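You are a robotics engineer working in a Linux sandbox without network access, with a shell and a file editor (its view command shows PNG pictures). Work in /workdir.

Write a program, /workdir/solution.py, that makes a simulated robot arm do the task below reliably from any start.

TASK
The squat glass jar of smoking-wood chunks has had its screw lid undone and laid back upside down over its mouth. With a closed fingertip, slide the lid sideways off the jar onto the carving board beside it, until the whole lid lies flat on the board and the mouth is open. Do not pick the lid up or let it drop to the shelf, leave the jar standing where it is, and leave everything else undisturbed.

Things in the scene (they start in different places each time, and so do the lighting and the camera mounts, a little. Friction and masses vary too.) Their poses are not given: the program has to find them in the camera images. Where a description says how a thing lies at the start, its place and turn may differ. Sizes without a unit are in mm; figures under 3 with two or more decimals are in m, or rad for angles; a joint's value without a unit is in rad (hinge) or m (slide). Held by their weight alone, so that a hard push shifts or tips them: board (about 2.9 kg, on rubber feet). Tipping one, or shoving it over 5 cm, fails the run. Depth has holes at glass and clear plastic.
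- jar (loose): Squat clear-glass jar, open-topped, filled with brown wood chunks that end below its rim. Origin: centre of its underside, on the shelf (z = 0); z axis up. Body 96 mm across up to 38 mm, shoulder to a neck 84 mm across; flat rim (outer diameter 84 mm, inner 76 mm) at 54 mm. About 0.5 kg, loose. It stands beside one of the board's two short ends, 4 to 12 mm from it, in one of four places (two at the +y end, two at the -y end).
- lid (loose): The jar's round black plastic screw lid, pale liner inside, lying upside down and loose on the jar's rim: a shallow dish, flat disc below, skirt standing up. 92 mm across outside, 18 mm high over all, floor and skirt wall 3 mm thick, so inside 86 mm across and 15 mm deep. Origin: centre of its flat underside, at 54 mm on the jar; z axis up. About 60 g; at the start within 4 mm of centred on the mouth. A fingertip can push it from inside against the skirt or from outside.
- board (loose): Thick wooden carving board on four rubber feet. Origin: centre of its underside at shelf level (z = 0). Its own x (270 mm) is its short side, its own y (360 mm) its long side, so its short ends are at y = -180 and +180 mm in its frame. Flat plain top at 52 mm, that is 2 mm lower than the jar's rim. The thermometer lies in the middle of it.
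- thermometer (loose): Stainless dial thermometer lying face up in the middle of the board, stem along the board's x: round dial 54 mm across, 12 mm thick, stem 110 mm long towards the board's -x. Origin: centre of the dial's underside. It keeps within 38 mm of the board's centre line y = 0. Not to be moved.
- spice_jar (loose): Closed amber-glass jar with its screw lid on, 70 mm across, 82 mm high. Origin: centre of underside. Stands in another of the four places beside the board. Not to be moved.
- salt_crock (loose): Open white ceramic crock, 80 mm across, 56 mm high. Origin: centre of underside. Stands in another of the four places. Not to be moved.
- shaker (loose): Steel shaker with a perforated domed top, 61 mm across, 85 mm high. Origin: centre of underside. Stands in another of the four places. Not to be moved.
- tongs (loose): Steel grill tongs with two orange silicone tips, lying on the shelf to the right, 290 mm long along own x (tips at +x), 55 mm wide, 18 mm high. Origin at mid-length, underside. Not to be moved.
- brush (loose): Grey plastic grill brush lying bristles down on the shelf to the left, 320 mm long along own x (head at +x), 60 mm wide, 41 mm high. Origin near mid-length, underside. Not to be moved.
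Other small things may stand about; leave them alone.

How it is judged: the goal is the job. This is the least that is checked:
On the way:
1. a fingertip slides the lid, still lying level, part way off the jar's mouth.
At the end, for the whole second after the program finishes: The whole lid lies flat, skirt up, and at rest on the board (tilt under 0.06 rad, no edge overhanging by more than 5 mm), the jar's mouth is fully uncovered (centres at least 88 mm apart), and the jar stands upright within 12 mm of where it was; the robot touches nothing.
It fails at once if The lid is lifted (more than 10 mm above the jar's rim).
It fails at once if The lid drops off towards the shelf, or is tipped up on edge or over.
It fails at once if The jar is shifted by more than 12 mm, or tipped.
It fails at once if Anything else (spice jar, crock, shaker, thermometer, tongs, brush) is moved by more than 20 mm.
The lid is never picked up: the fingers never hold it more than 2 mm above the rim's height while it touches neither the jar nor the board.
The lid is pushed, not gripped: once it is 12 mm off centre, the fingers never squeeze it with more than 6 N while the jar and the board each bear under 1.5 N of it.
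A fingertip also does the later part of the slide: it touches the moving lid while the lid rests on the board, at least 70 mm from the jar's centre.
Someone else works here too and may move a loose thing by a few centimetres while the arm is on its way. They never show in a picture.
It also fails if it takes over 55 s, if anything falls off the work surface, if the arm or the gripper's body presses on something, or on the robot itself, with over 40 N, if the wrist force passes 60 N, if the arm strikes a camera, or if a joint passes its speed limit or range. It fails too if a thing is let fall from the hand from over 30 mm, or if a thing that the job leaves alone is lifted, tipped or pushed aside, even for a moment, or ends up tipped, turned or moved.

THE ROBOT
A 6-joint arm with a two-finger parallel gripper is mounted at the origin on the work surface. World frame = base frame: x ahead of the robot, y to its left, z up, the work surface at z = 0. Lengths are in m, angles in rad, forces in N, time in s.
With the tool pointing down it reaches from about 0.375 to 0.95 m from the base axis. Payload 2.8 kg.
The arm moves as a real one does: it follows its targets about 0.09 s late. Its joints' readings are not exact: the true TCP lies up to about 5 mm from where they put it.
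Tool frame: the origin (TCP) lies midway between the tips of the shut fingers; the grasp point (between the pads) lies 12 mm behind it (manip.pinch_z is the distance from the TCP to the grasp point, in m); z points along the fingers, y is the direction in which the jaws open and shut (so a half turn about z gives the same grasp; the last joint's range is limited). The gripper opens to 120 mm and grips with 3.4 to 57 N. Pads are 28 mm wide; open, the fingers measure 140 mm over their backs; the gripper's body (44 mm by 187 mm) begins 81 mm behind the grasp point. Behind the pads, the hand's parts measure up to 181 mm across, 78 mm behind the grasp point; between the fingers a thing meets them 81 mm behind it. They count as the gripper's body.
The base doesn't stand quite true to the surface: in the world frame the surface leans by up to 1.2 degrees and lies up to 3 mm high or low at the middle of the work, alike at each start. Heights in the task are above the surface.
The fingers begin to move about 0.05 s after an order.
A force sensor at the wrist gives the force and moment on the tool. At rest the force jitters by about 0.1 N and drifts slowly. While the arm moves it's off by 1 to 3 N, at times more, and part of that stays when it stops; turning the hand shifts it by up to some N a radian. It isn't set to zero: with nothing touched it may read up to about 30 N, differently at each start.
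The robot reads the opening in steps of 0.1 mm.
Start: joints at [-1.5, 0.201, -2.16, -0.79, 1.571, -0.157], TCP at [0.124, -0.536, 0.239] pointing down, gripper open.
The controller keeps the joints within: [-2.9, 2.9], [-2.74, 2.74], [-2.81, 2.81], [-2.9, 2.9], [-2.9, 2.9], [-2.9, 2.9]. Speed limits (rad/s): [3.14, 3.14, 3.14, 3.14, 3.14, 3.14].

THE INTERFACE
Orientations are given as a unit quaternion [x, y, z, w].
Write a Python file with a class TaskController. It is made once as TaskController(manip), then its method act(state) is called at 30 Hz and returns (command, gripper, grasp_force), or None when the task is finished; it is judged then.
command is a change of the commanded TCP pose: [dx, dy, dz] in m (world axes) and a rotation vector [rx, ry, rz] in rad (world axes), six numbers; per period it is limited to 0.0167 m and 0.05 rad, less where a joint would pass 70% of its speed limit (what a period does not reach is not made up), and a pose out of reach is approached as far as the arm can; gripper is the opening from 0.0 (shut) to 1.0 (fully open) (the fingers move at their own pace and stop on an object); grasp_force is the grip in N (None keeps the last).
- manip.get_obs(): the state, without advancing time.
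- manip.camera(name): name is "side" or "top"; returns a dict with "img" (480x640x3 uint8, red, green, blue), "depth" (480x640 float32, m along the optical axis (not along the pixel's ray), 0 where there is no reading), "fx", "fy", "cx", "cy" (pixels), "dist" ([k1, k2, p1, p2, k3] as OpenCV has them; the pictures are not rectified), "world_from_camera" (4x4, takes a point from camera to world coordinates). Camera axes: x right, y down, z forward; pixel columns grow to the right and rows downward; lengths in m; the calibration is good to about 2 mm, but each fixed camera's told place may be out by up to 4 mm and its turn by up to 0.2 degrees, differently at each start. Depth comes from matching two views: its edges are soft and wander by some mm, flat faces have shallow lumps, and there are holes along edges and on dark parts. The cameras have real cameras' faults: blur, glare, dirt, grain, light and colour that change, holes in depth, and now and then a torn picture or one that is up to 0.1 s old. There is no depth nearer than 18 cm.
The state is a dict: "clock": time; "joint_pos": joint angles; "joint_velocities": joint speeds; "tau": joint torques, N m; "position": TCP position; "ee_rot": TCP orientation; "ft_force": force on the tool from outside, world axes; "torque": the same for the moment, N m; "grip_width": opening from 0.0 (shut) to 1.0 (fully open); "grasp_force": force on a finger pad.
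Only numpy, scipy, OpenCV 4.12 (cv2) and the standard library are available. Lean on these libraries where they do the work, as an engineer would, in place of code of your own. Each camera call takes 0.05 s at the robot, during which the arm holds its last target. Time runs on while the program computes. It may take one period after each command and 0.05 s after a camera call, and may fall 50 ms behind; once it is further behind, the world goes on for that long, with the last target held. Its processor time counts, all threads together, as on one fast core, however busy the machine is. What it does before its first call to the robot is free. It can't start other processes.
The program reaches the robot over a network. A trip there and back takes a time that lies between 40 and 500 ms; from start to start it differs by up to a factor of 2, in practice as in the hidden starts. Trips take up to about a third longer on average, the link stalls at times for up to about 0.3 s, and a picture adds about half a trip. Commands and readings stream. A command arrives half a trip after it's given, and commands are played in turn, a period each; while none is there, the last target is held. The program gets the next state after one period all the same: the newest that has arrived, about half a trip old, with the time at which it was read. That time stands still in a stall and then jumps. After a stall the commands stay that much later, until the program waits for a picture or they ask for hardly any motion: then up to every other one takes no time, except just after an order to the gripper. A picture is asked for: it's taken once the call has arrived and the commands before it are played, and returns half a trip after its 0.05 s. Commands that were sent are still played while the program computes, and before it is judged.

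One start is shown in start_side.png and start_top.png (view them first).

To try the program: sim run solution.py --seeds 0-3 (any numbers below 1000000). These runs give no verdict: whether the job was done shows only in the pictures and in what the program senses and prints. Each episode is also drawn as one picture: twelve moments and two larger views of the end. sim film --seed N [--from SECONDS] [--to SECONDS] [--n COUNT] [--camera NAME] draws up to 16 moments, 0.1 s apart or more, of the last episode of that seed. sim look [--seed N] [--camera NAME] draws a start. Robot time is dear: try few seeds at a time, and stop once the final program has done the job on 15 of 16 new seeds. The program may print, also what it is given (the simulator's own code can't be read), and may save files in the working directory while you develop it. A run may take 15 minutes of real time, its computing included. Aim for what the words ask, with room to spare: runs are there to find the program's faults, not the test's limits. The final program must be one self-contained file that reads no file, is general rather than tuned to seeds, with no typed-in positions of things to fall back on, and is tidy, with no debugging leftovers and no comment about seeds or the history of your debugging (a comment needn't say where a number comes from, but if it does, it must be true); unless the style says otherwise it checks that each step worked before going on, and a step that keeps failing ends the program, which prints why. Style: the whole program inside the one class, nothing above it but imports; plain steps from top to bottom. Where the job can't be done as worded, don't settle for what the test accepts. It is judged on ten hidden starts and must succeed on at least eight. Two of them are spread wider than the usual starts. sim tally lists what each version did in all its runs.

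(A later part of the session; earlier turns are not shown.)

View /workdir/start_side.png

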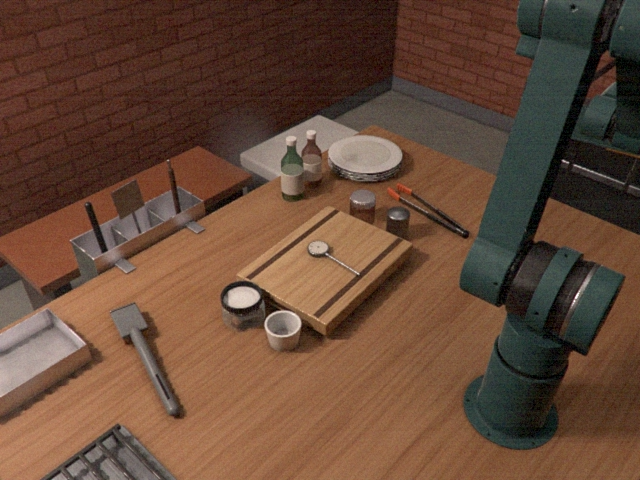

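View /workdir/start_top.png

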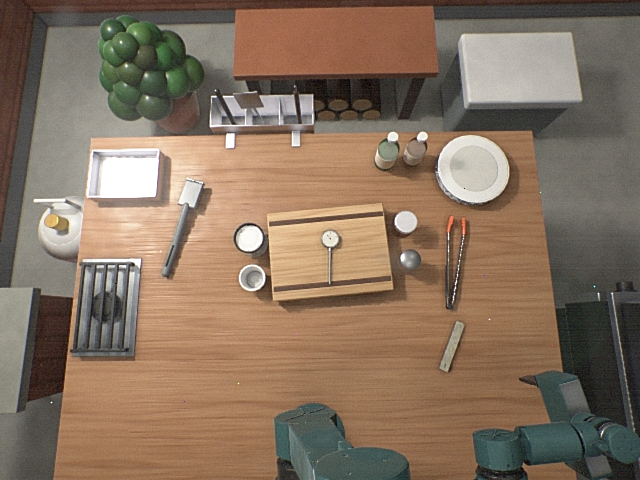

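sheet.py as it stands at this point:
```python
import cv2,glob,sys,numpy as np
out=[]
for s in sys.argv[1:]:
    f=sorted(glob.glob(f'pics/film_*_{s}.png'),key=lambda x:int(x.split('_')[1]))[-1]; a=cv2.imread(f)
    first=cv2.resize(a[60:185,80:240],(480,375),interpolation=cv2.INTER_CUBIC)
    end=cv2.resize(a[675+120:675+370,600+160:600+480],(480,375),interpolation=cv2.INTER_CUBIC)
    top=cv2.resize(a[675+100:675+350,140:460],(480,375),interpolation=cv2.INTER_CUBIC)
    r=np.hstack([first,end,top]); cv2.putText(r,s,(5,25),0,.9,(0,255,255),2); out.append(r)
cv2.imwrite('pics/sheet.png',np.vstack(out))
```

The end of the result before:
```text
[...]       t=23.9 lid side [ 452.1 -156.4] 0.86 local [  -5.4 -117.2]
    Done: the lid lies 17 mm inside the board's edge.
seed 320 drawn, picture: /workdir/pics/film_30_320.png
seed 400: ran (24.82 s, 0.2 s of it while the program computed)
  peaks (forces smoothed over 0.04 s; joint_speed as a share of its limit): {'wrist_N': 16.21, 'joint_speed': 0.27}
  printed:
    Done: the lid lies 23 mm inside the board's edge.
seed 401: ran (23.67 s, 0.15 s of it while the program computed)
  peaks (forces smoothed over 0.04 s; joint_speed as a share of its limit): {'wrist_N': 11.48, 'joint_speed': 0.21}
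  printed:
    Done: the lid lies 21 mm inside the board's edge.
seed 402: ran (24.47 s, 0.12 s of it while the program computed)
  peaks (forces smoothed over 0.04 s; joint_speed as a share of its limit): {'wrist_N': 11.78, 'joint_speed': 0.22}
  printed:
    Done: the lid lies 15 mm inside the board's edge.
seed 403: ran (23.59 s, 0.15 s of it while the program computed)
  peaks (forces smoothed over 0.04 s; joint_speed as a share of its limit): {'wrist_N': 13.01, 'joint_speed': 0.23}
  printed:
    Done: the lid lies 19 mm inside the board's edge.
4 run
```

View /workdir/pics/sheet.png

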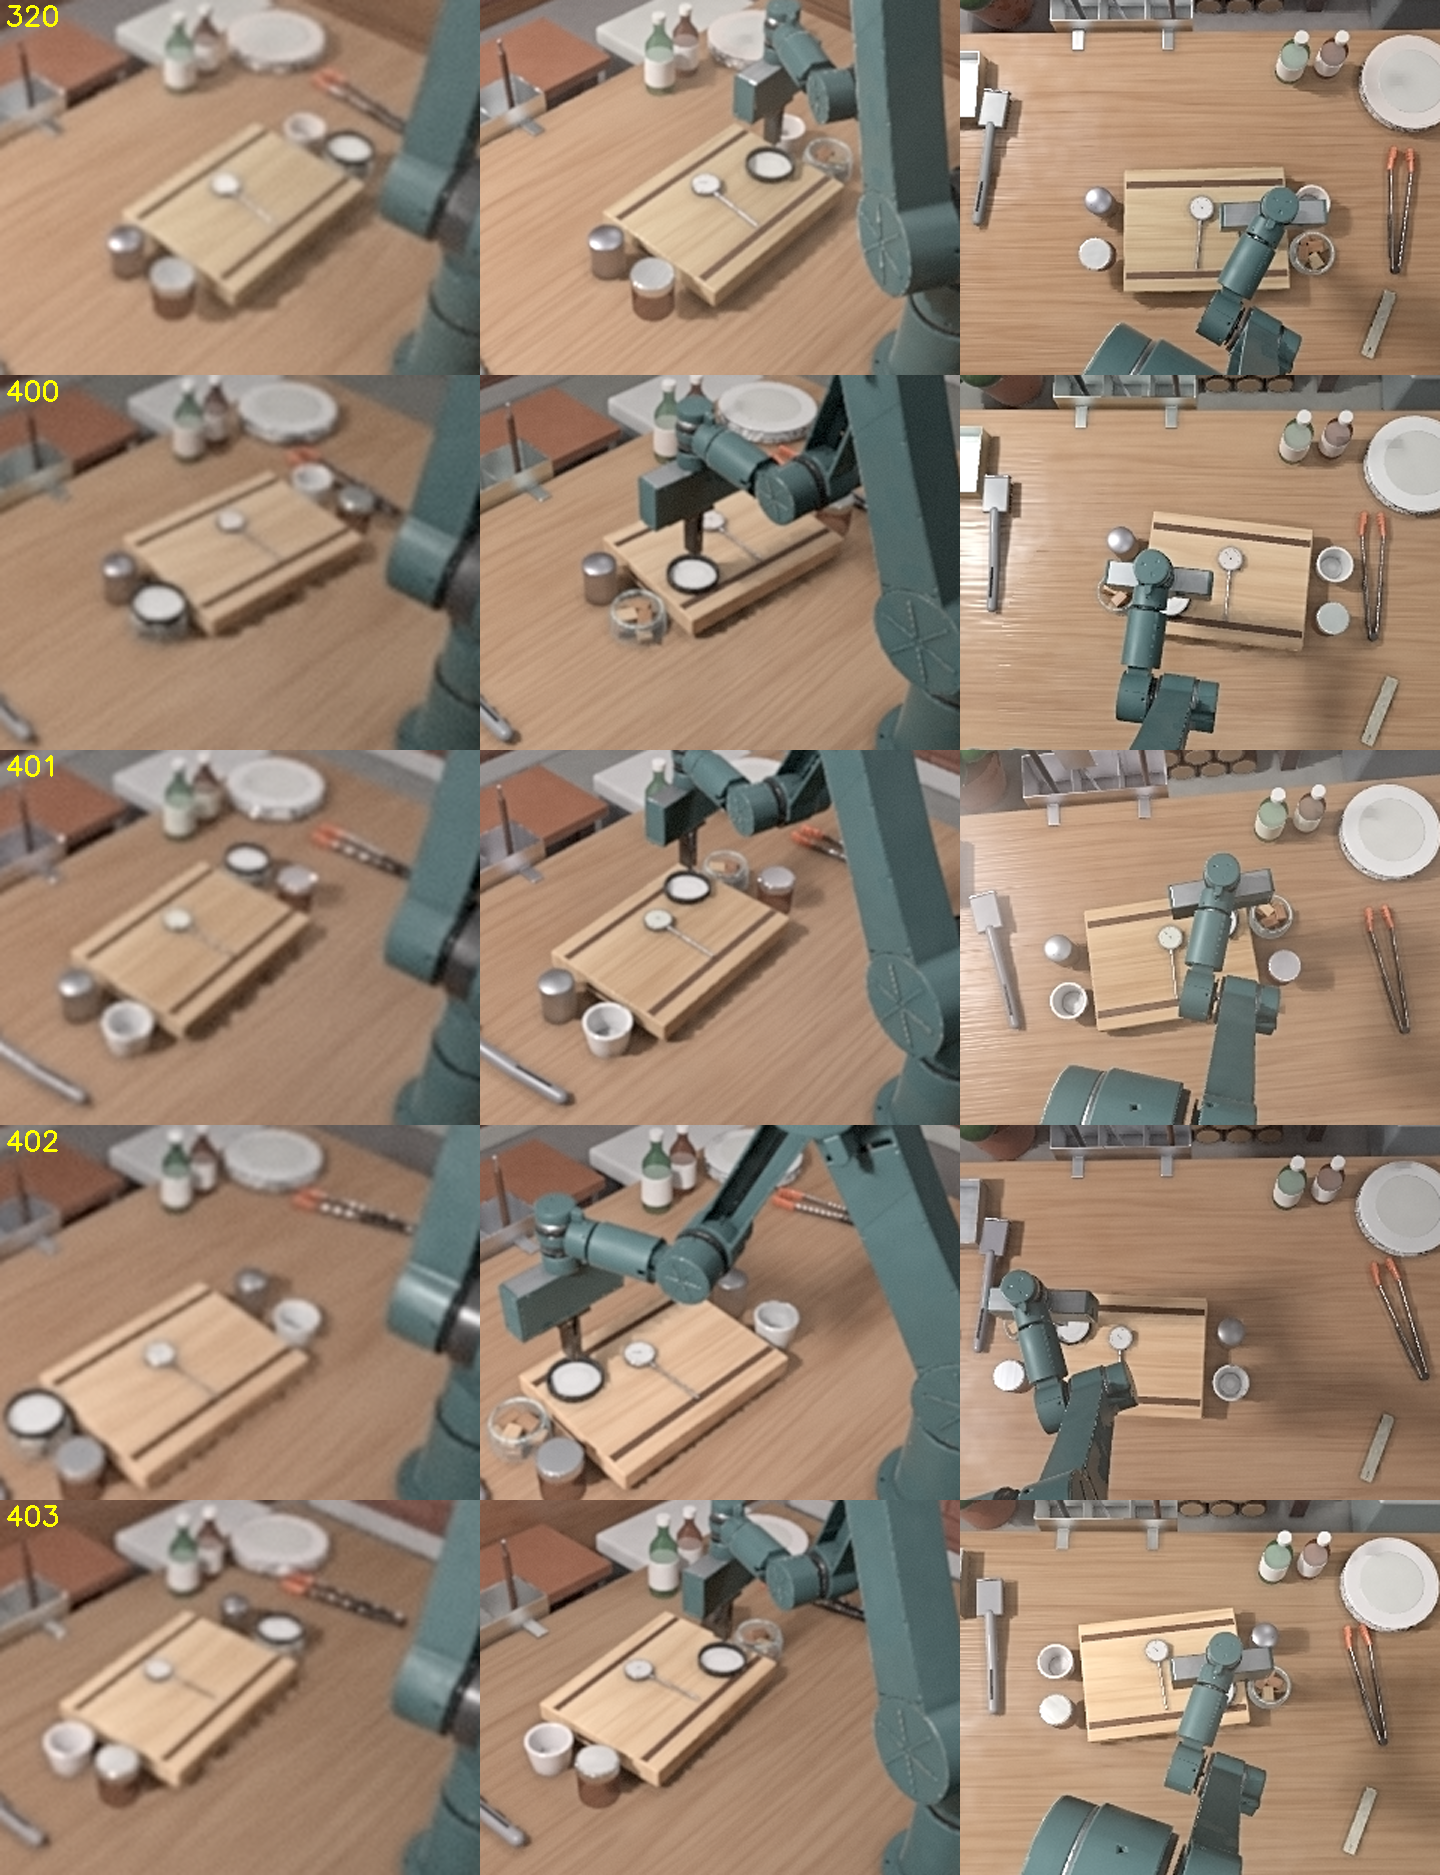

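```bash
cd /workdir; sim run solution.py --seeds 404-407 | grep -v drawn; python3 sheet.py 404 405 406 407
```

View /workdir/pics/sheet.png

```text
seed 404: ran (24.12 s, 0.08 s of it while the program computed)
  peaks (forces smoothed over 0.04 s; joint_speed as a share of its limit): {'wrist_N': 18.76, 'joint_speed': 0.26}
  printed:
    Done: the lid lies 17 mm inside the board's edge.
seed 405: ran (23.51 s, 0.1 s of it while the program computed)
  peaks (forces smoothed over 0.04 s; joint_speed as a share of its limit): {'wrist_N': 15.72, 'joint_speed': 0.23}
  printed:
    Done: the lid lies 22 mm inside the board's edge.
seed 406: ran (24.67 s, 0.23 s of it while the program computed)
  peaks (forces smoothed over 0.04 s; joint_speed as a share of its limit): {'wrist_N': 15.27, 'joint_speed': 0.23}
  printed:
    Done: the lid lies 20 mm inside the board's edge.
seed 407: ran (25.28 s, 0.13 s of it while the program computed)
  peaks (forces smoothed over 0.04 s; joint_speed as a share of its limit): {'wrist_N': 18.56, 'joint_speed': 0.2}
  printed:
    Done: the lid lies 18 mm inside the board's edge.
4 run
```

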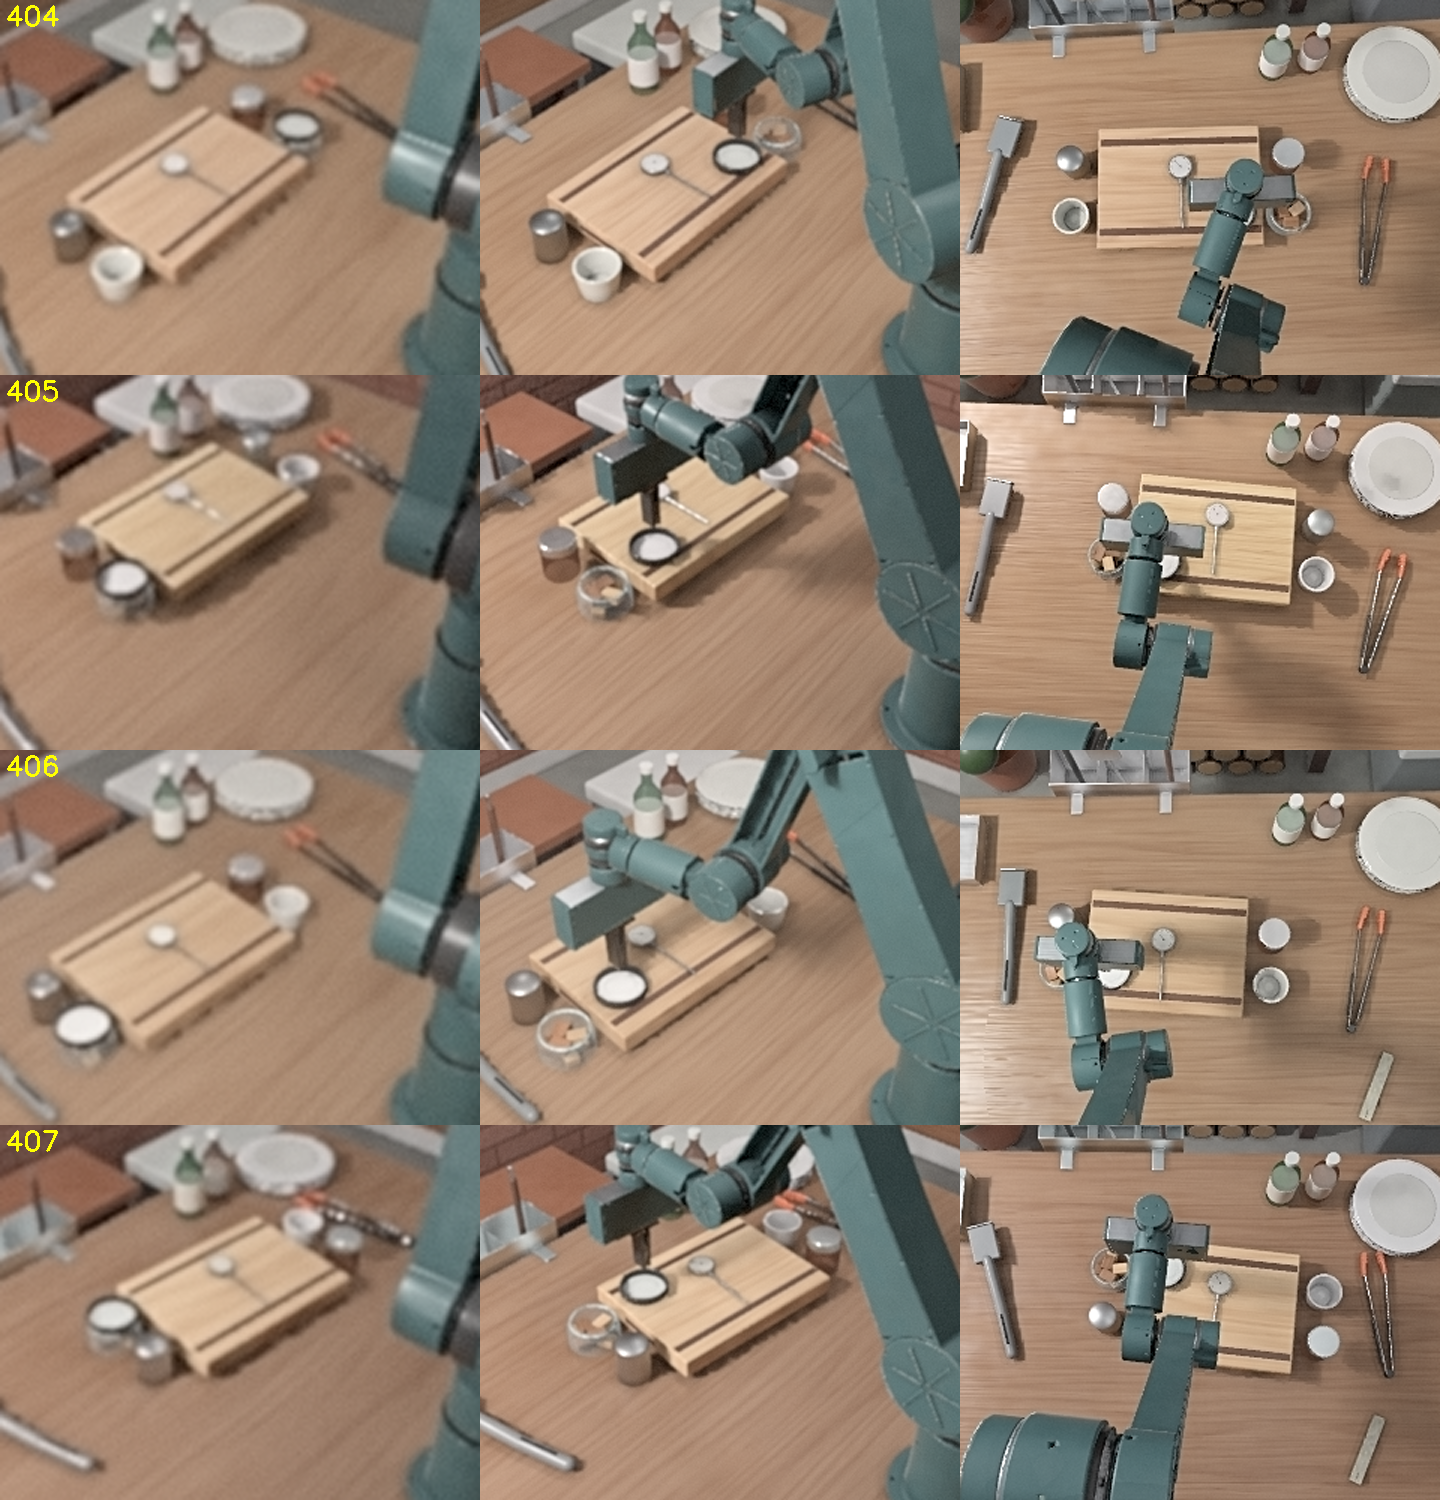

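```bash
cd /workdir; sim run solution.py --seeds 408-411 | grep -v drawn; python3 sheet.py 408 409 410 411
```

View /workdir/pics/sheet.png

```text
seed 408: ran (23.83 s, 0.12 s of it while the program computed)
  peaks (forces smoothed over 0.04 s; joint_speed as a share of its limit): {'wrist_N': 14.88, 'joint_speed': 0.22}
  printed:
    Done: the lid lies 18 mm inside the board's edge.
seed 409: ran (23.4 s, 0.12 s of it while the program computed)
  peaks (forces smoothed over 0.04 s; joint_speed as a share of its limit): {'wrist_N': 13.91, 'joint_speed': 0.29}
  printed:
    Done: the lid lies 16 mm inside the board's edge.
seed 410: ran (24.32 s, 0.1 s of it while the program computed)
  peaks (forces smoothed over 0.04 s; joint_speed as a share of its limit): {'wrist_N': 13.09, 'joint_speed': 0.23}
  printed:
    Done: the lid lies 14 mm inside the board's edge.
seed 411: ran (23.33 s, 0.12 s of it while the program computed)
  peaks (forces smoothed over 0.04 s; joint_speed as a share of its limit): {'wrist_N': 12.7, 'joint_speed': 0.23}
  printed:
    Done: the lid lies 18 mm inside the board's edge.
4 run
```

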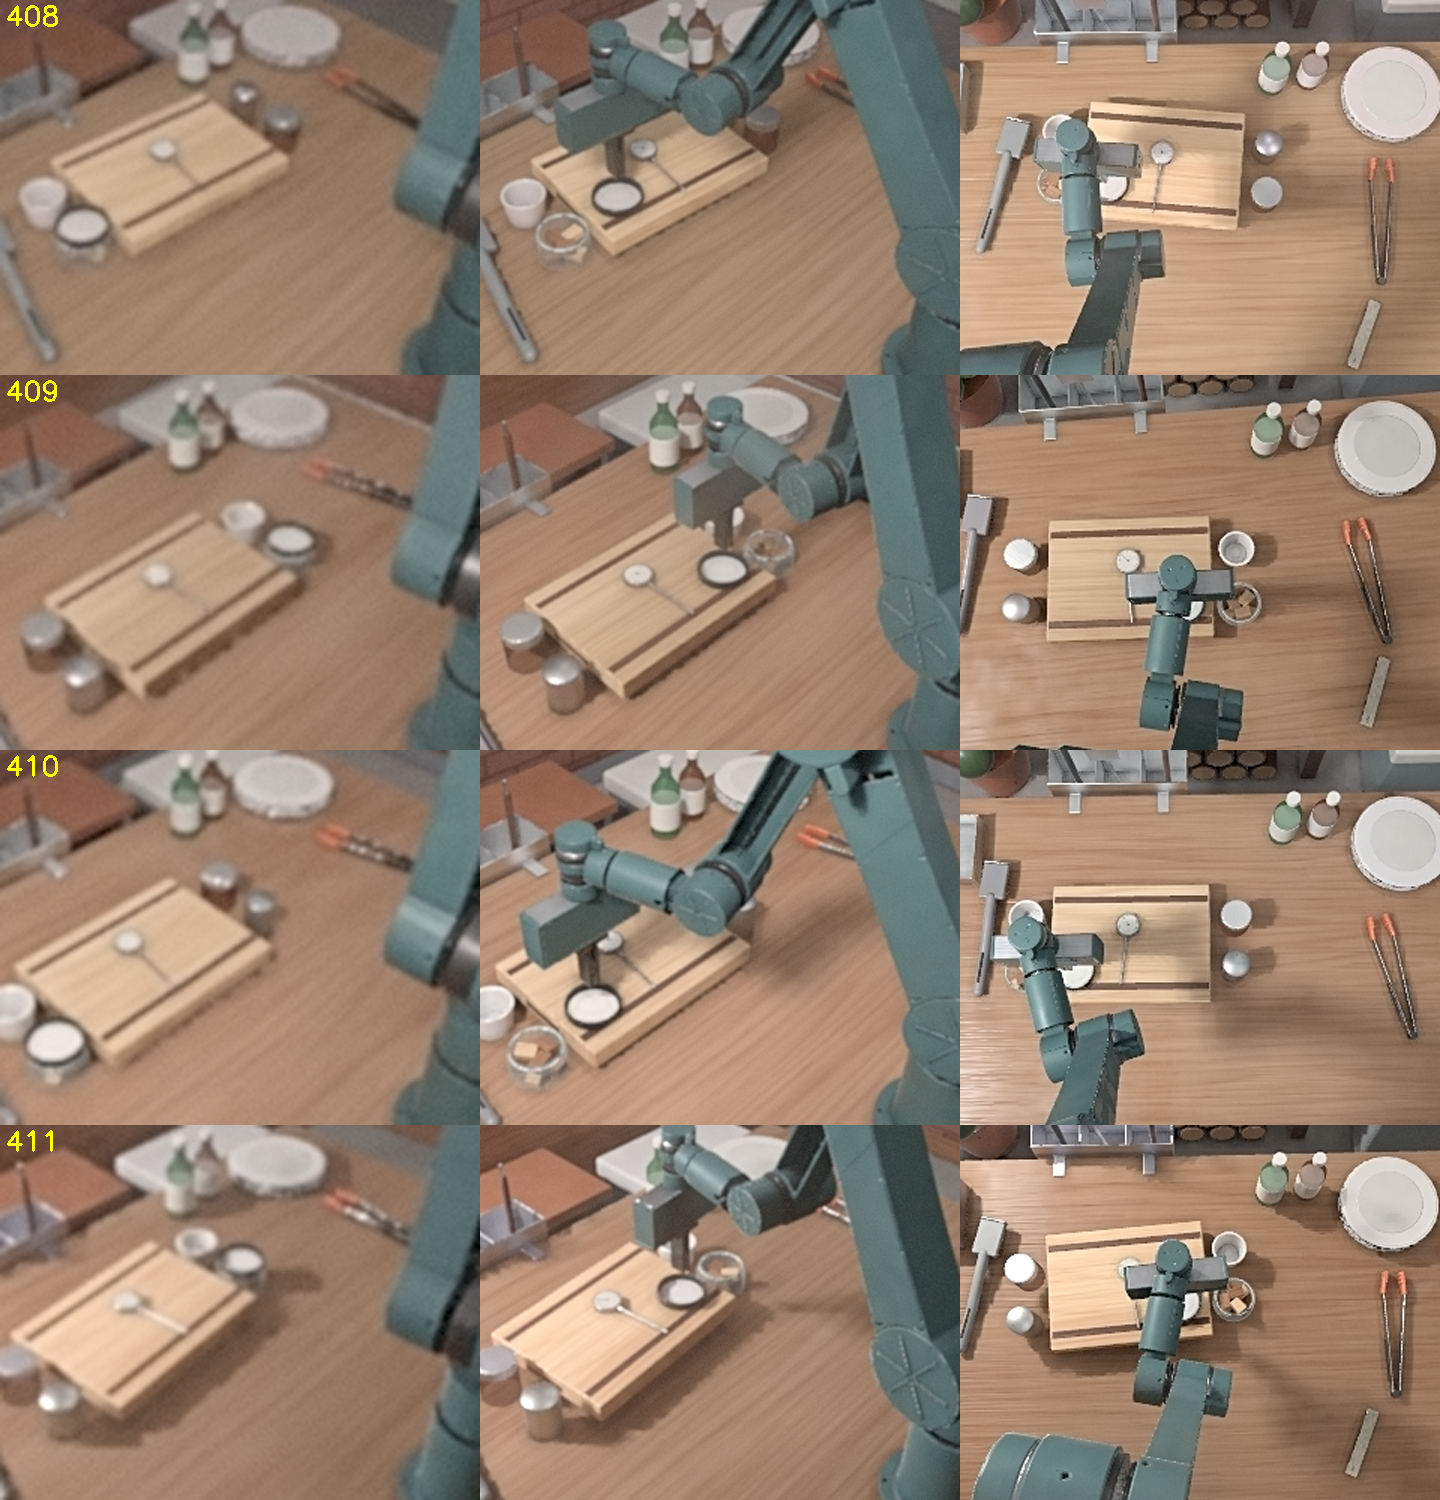

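```bash
cd /workdir; sim run solution.py --seeds 412-415 | grep -v drawn; python3 sheet.py 412 413 414 415; sim tally; sed -n '215,330p' solution.py; awk 'length>120' solution.py
```

View /workdir/pics/sheet.png

```text
seed 412: ran (24.91 s, 0.15 s of it while the program computed)
  peaks (forces smoothed over 0.04 s; joint_speed as a share of its limit): {'wrist_N': 21.74, 'joint_speed': 0.29}
  printed:
    Done: the lid lies 18 mm inside the board's edge.
seed 413: ran (25.04 s)
  peaks (forces smoothed over 0.04 s; joint_speed as a share of its limit): {'wrist_N': 17.55, 'joint_speed': 0.2}
  printed:
    Done: the lid lies 18 mm inside the board's edge.
seed 414: ran (25.02 s, 0.07 s of it while the program computed)
  peaks (forces smoothed over 0.04 s; joint_speed as a share of its limit): {'wrist_N': 34.07, 'joint_speed': 0.27}
  printed:
    Done: the lid lies 22 mm inside the board's edge.
seed 415: ran (26.19 s, 0.09 s of it while the program computed)
  peaks (forces smoothed over 0.04 s; joint_speed as a share of its limit): {'wrist_N': 16.42, 'joint_speed': 0.23}
  printed:
    The lid is 8 mm from where it was expected.
    Done: the lid lies 17 mm inside the board's edge.
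4 run
version 1, probe.py: 4 runs, on seeds 0-3; peak wrist force 0 N, highest fall 0 mm, largest shift of a thing to be left alone 0 mm
version 2, probe2.py: 2 runs, on seeds 0-1; peak wrist force 24 N, highest fall 0 mm, largest shift of a thing to be left alone 0 mm
version 3, dbg.py: 4 runs, on seeds 2-5; peak wrist force 17 N, highest fall 0 mm, largest shift of a thing to be left alone 0 mm
version 4, fa.py: 1 runs, on seeds 6; peak wrist force 14 N, highest fall 0 mm, largest shift of a thing to be left alone 0 mm
version 5, fb.py: 1 runs, on seeds 7; peak wrist force 17 N, highest fall 0 mm, largest shift of a thing to be left alone 0 mm
version 6, solution.py: 4 runs, on seeds 100-103; peak wrist force 23 N, highest fall 0 mm, largest shift of a thing to be left alone 0 mm
version 7, solution.py: 9 runs, on seeds 102,200-207; peak wrist force 21 N, highest fall 0 mm, largest shift of a thing to be left alone 0 mm
version 8, dbg.py: 4 runs, on seeds 313,316,320,324; peak wrist force 22 N, highest fall 0 mm, largest shift of a thing to be left alone 0 mm
version 9, fc.py: 1 runs, on seeds 320; peak wrist force 25 N, highest fall 0 mm, largest shift of a thing to be left alone 0 mm
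version 10, solution.py as it stands: 16 runs, on seeds 400-415; peak wrist force 34 N, highest fall 0 mm, largest shift of a thing to be left alone 0 mm
        yield from self.glide(self.point(self.target[:2], self.HOVER_LEVEL), 0.08)
        return unhindered

    # ------------------------------------------------------------------ geometry

    @staticmethod
    def axes(yaw):
        """Rows: the x and y axes of a frame turned by yaw."""
        return np.array([[np.cos(yaw), np.sin(yaw)], [-np.sin(yaw), np.cos(yaw)]])

    def on_board(self, xy):
        """World xy in the board's frame."""
        return (xy - self.board[:2]) @ self.axes(self.board[2]).T

    def point(self, xy, level):
        """The TCP target that puts the fingertip at this level over xy."""
        return np.r_[xy, self.surface @ [*xy, 1] + level + self.touch_offset]

    def lid_level(self, xy):
        """Level of the lid's underside if its centre is at xy."""
        over_board = np.all(np.abs(self.on_board(xy)) < self.BOARD_HALF)
        return self.BOARD_TOP if over_board else self.JAR_RIM

    def lid_overhang(self):
        """How far the lid reaches past the board's edge; negative when it is wholly on it."""
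        return np.max(np.abs(self.on_board(self.lid)) + self.LID_RADIUS - self.BOARD_HALF)

    def lid_goal(self):
        """A place straight in from the lid, between the board's end and the thermometer."""
        x, y = self.on_board(self.lid)
        side = np.sign(y)
        room = self.BOARD_HALF - self.LID_RADIUS
        taken = max(self.THERMOMETER_BAND, side * self.on_board(self.dial)[1] + self.DIAL_RADIUS + 0.005)
        across, along = self.axes(self.board[2])
        goal = (self.board[:2] + across * np.clip(x, 0.025 - room[0], room[0] - 0.025)
                + along * side * min(taken + self.LID_RADIUS + 0.03, room[1] - 0.01))

        # Close to the base, aim further across the board so that the stroke stays within reach.
        nearest = min(np.linalg.norm(goal), np.linalg.norm(goal - along * side * self.LID_TRAIL))
        return goal + across * max(0.0, self.NEAREST_REACH - nearest)

    # ------------------------------------------------------------------ motion

    def command(self, target, facing):
        change = np.r_[target - self.target, (facing * self.facing.inv()).as_rotvec()]
        self.target, self.facing = target, facing
        return change

    def wait(self, seconds):
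        for _ in range(round(seconds / self.PERIOD)):
            yield np.zeros(6)

    def ease(self, seconds):
        """Progress from 0 to 1, one value per period, starting and ending at rest."""
        t = np.linspace(0, 1, int(seconds / self.PERIOD) + 2)[1:]
        return t * t * (3 - 2 * t)

    def glide(self, goal, speed):
        """Commands a straight move at this mean speed, without waiting for the arm."""
        start = self.target
        length = np.linalg.norm(goal - start)
        for share in self.ease(max(length / speed, np.sqrt(6 * length))):
            yield self.command(start + share * (goal - start), self.facing)

    def settle(self):
        """Waits until fresh readings show the arm at rest at its target, making up any shortfall."""
        goal = self.target
        for _ in range(2):
            calm, last = 0, self.state
            for _ in range(round(2.5 / self.PERIOD)):
                yield np.zeros(6)
                if self.state["clock"] > last["clock"]:
                    near = np.linalg.norm(self.state["position"] - goal) < 0.005
                    still = np.linalg.norm(self.state["position"] - last["position"]) < 0.0003
                    calm = calm + 1 if near and still else 0
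                    last = self.state
                if calm >= 3:
                    return
            self.target = np.array(self.state["position"], float)
            yield from self.glide(goal, 0.05)
        raise RuntimeError("the arm did not come to rest at its target")

    def move_to(self, goal, speed, guarded=False):
        """Moves straight to the goal. A guarded move stops and gives False if it meets resistance."""
        unloaded = np.array(self.state["ft_force"])
        for part in (self.glide(goal, speed), self.settle()):
            for command in part:
                yield command
                if guarded and np.linalg.norm(self.state["ft_force"] - unloaded) > self.BLOCKED_FORCE:
                    return False
        return True

    def swing_to(self, xy):
        """Swings round the base at the present height, turning the hand to lie along the board."""
        start, first = self.target, self.facing
        turn = (Rotation.from_euler("xz", [np.pi, self.board[2]]) * first.inv()).as_rotvec()
        radii = np.hypot(*start[:2]), np.hypot(*xy)
        bearings = np.arctan2(start[1], start[0]), np.arctan2(xy[1], xy[0])
        arc = np.hypot(max(radii) * (bearings[1] - bearings[0]), radii[1] - radii[0])
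        for share in self.ease(max(arc / 0.27, np.linalg.norm(turn) / 0.6)):
            radius, bearing = np.interp(share, [0, 1], radii), np.interp(share, [0, 1], bearings)
            at = np.array([radius * np.cos(bearing), radius * np.sin(bearing), start[2]])
            yield self.command(at, Rotation.from_rotvec(share * turn) * first)
        yield from self.settle()

    def hover_over(self, xy):
        if np.linalg.norm(xy - self.target[:2]) > 0.25:
            yield from self.move_to(np.r_[self.target[:2], self.home[2]], 0.12)
            yield from self.swing_to(xy)
        yield from self.move_to(self.point(xy, self.HOVER_LEVEL), 0.12)

    # ------------------------------------------------------------------ vision

    def take_picture(self, name):
        """A camera's picture, with each pixel's level (NaN where there is no depth)."""
        shot = self.manip.camera(name)
```

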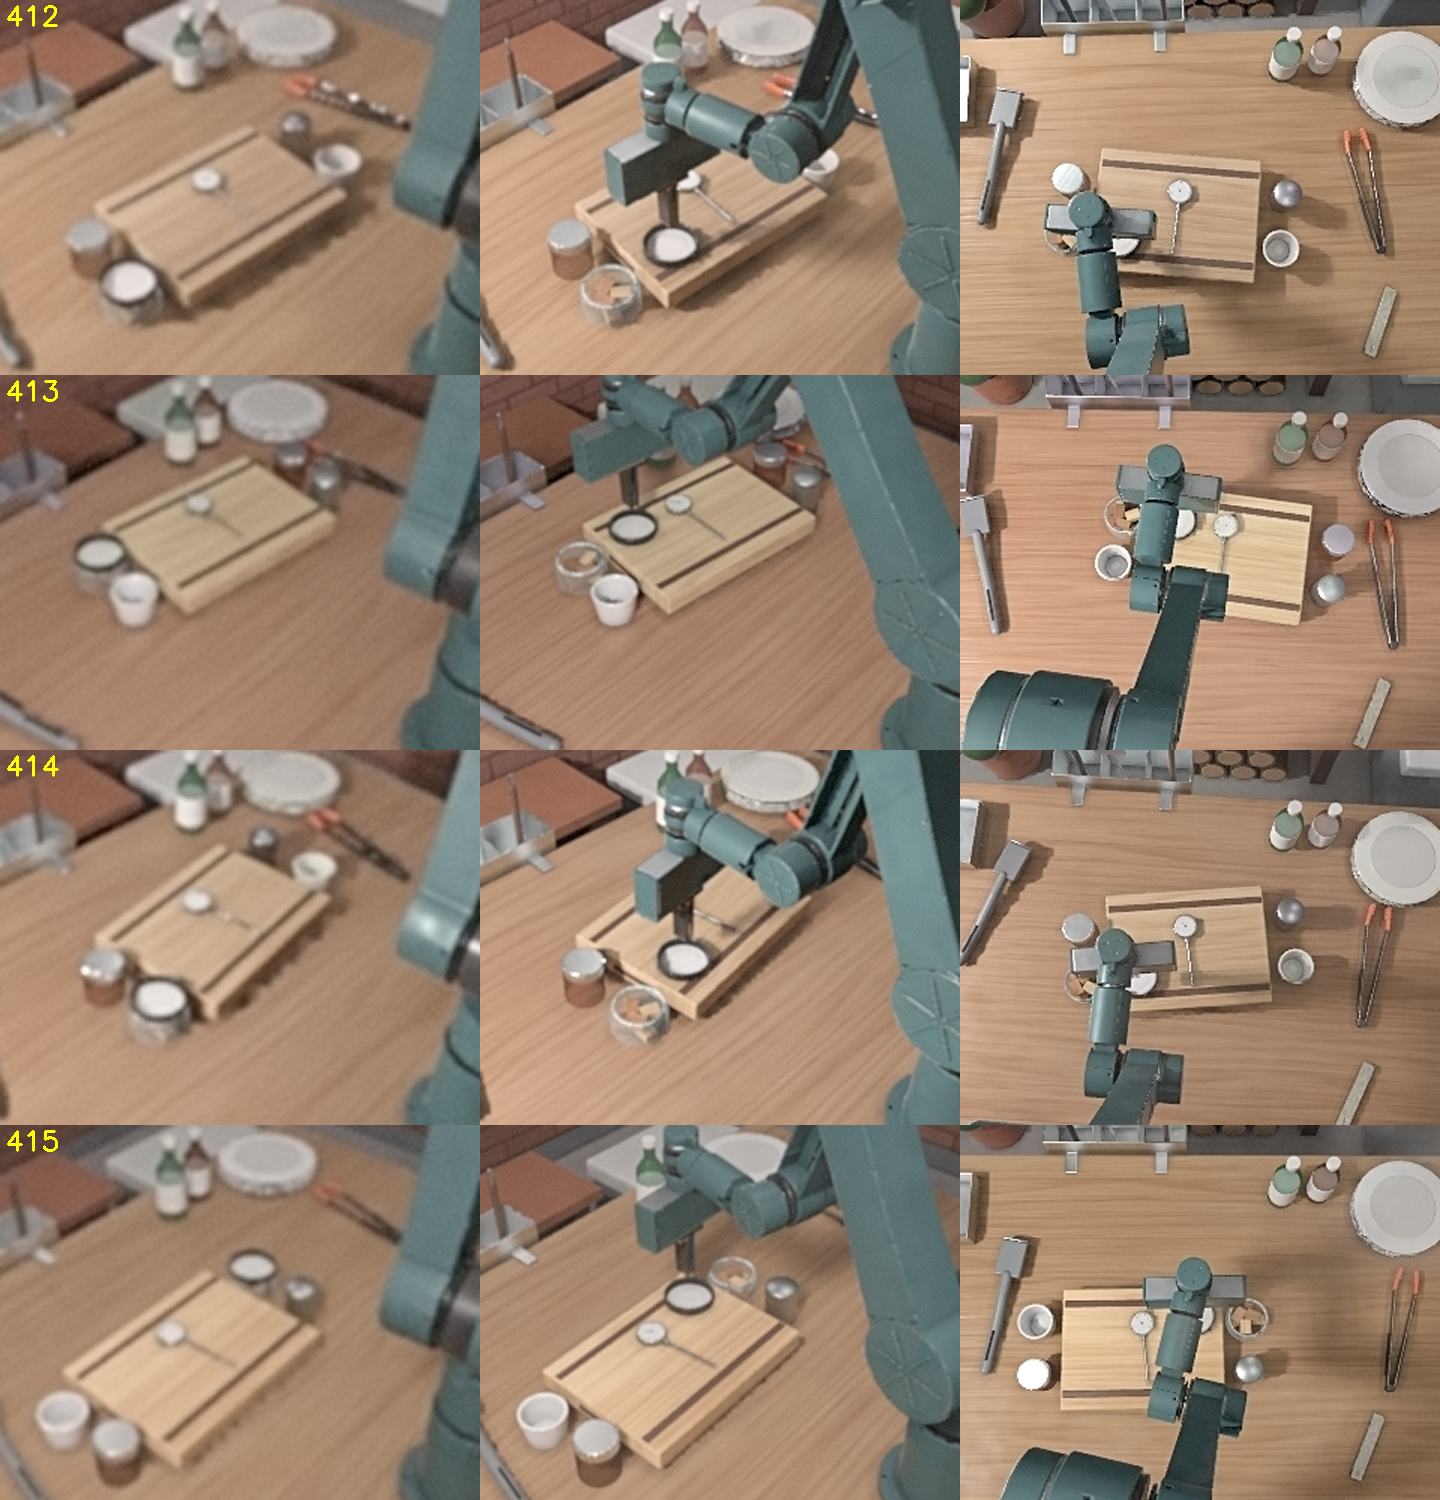

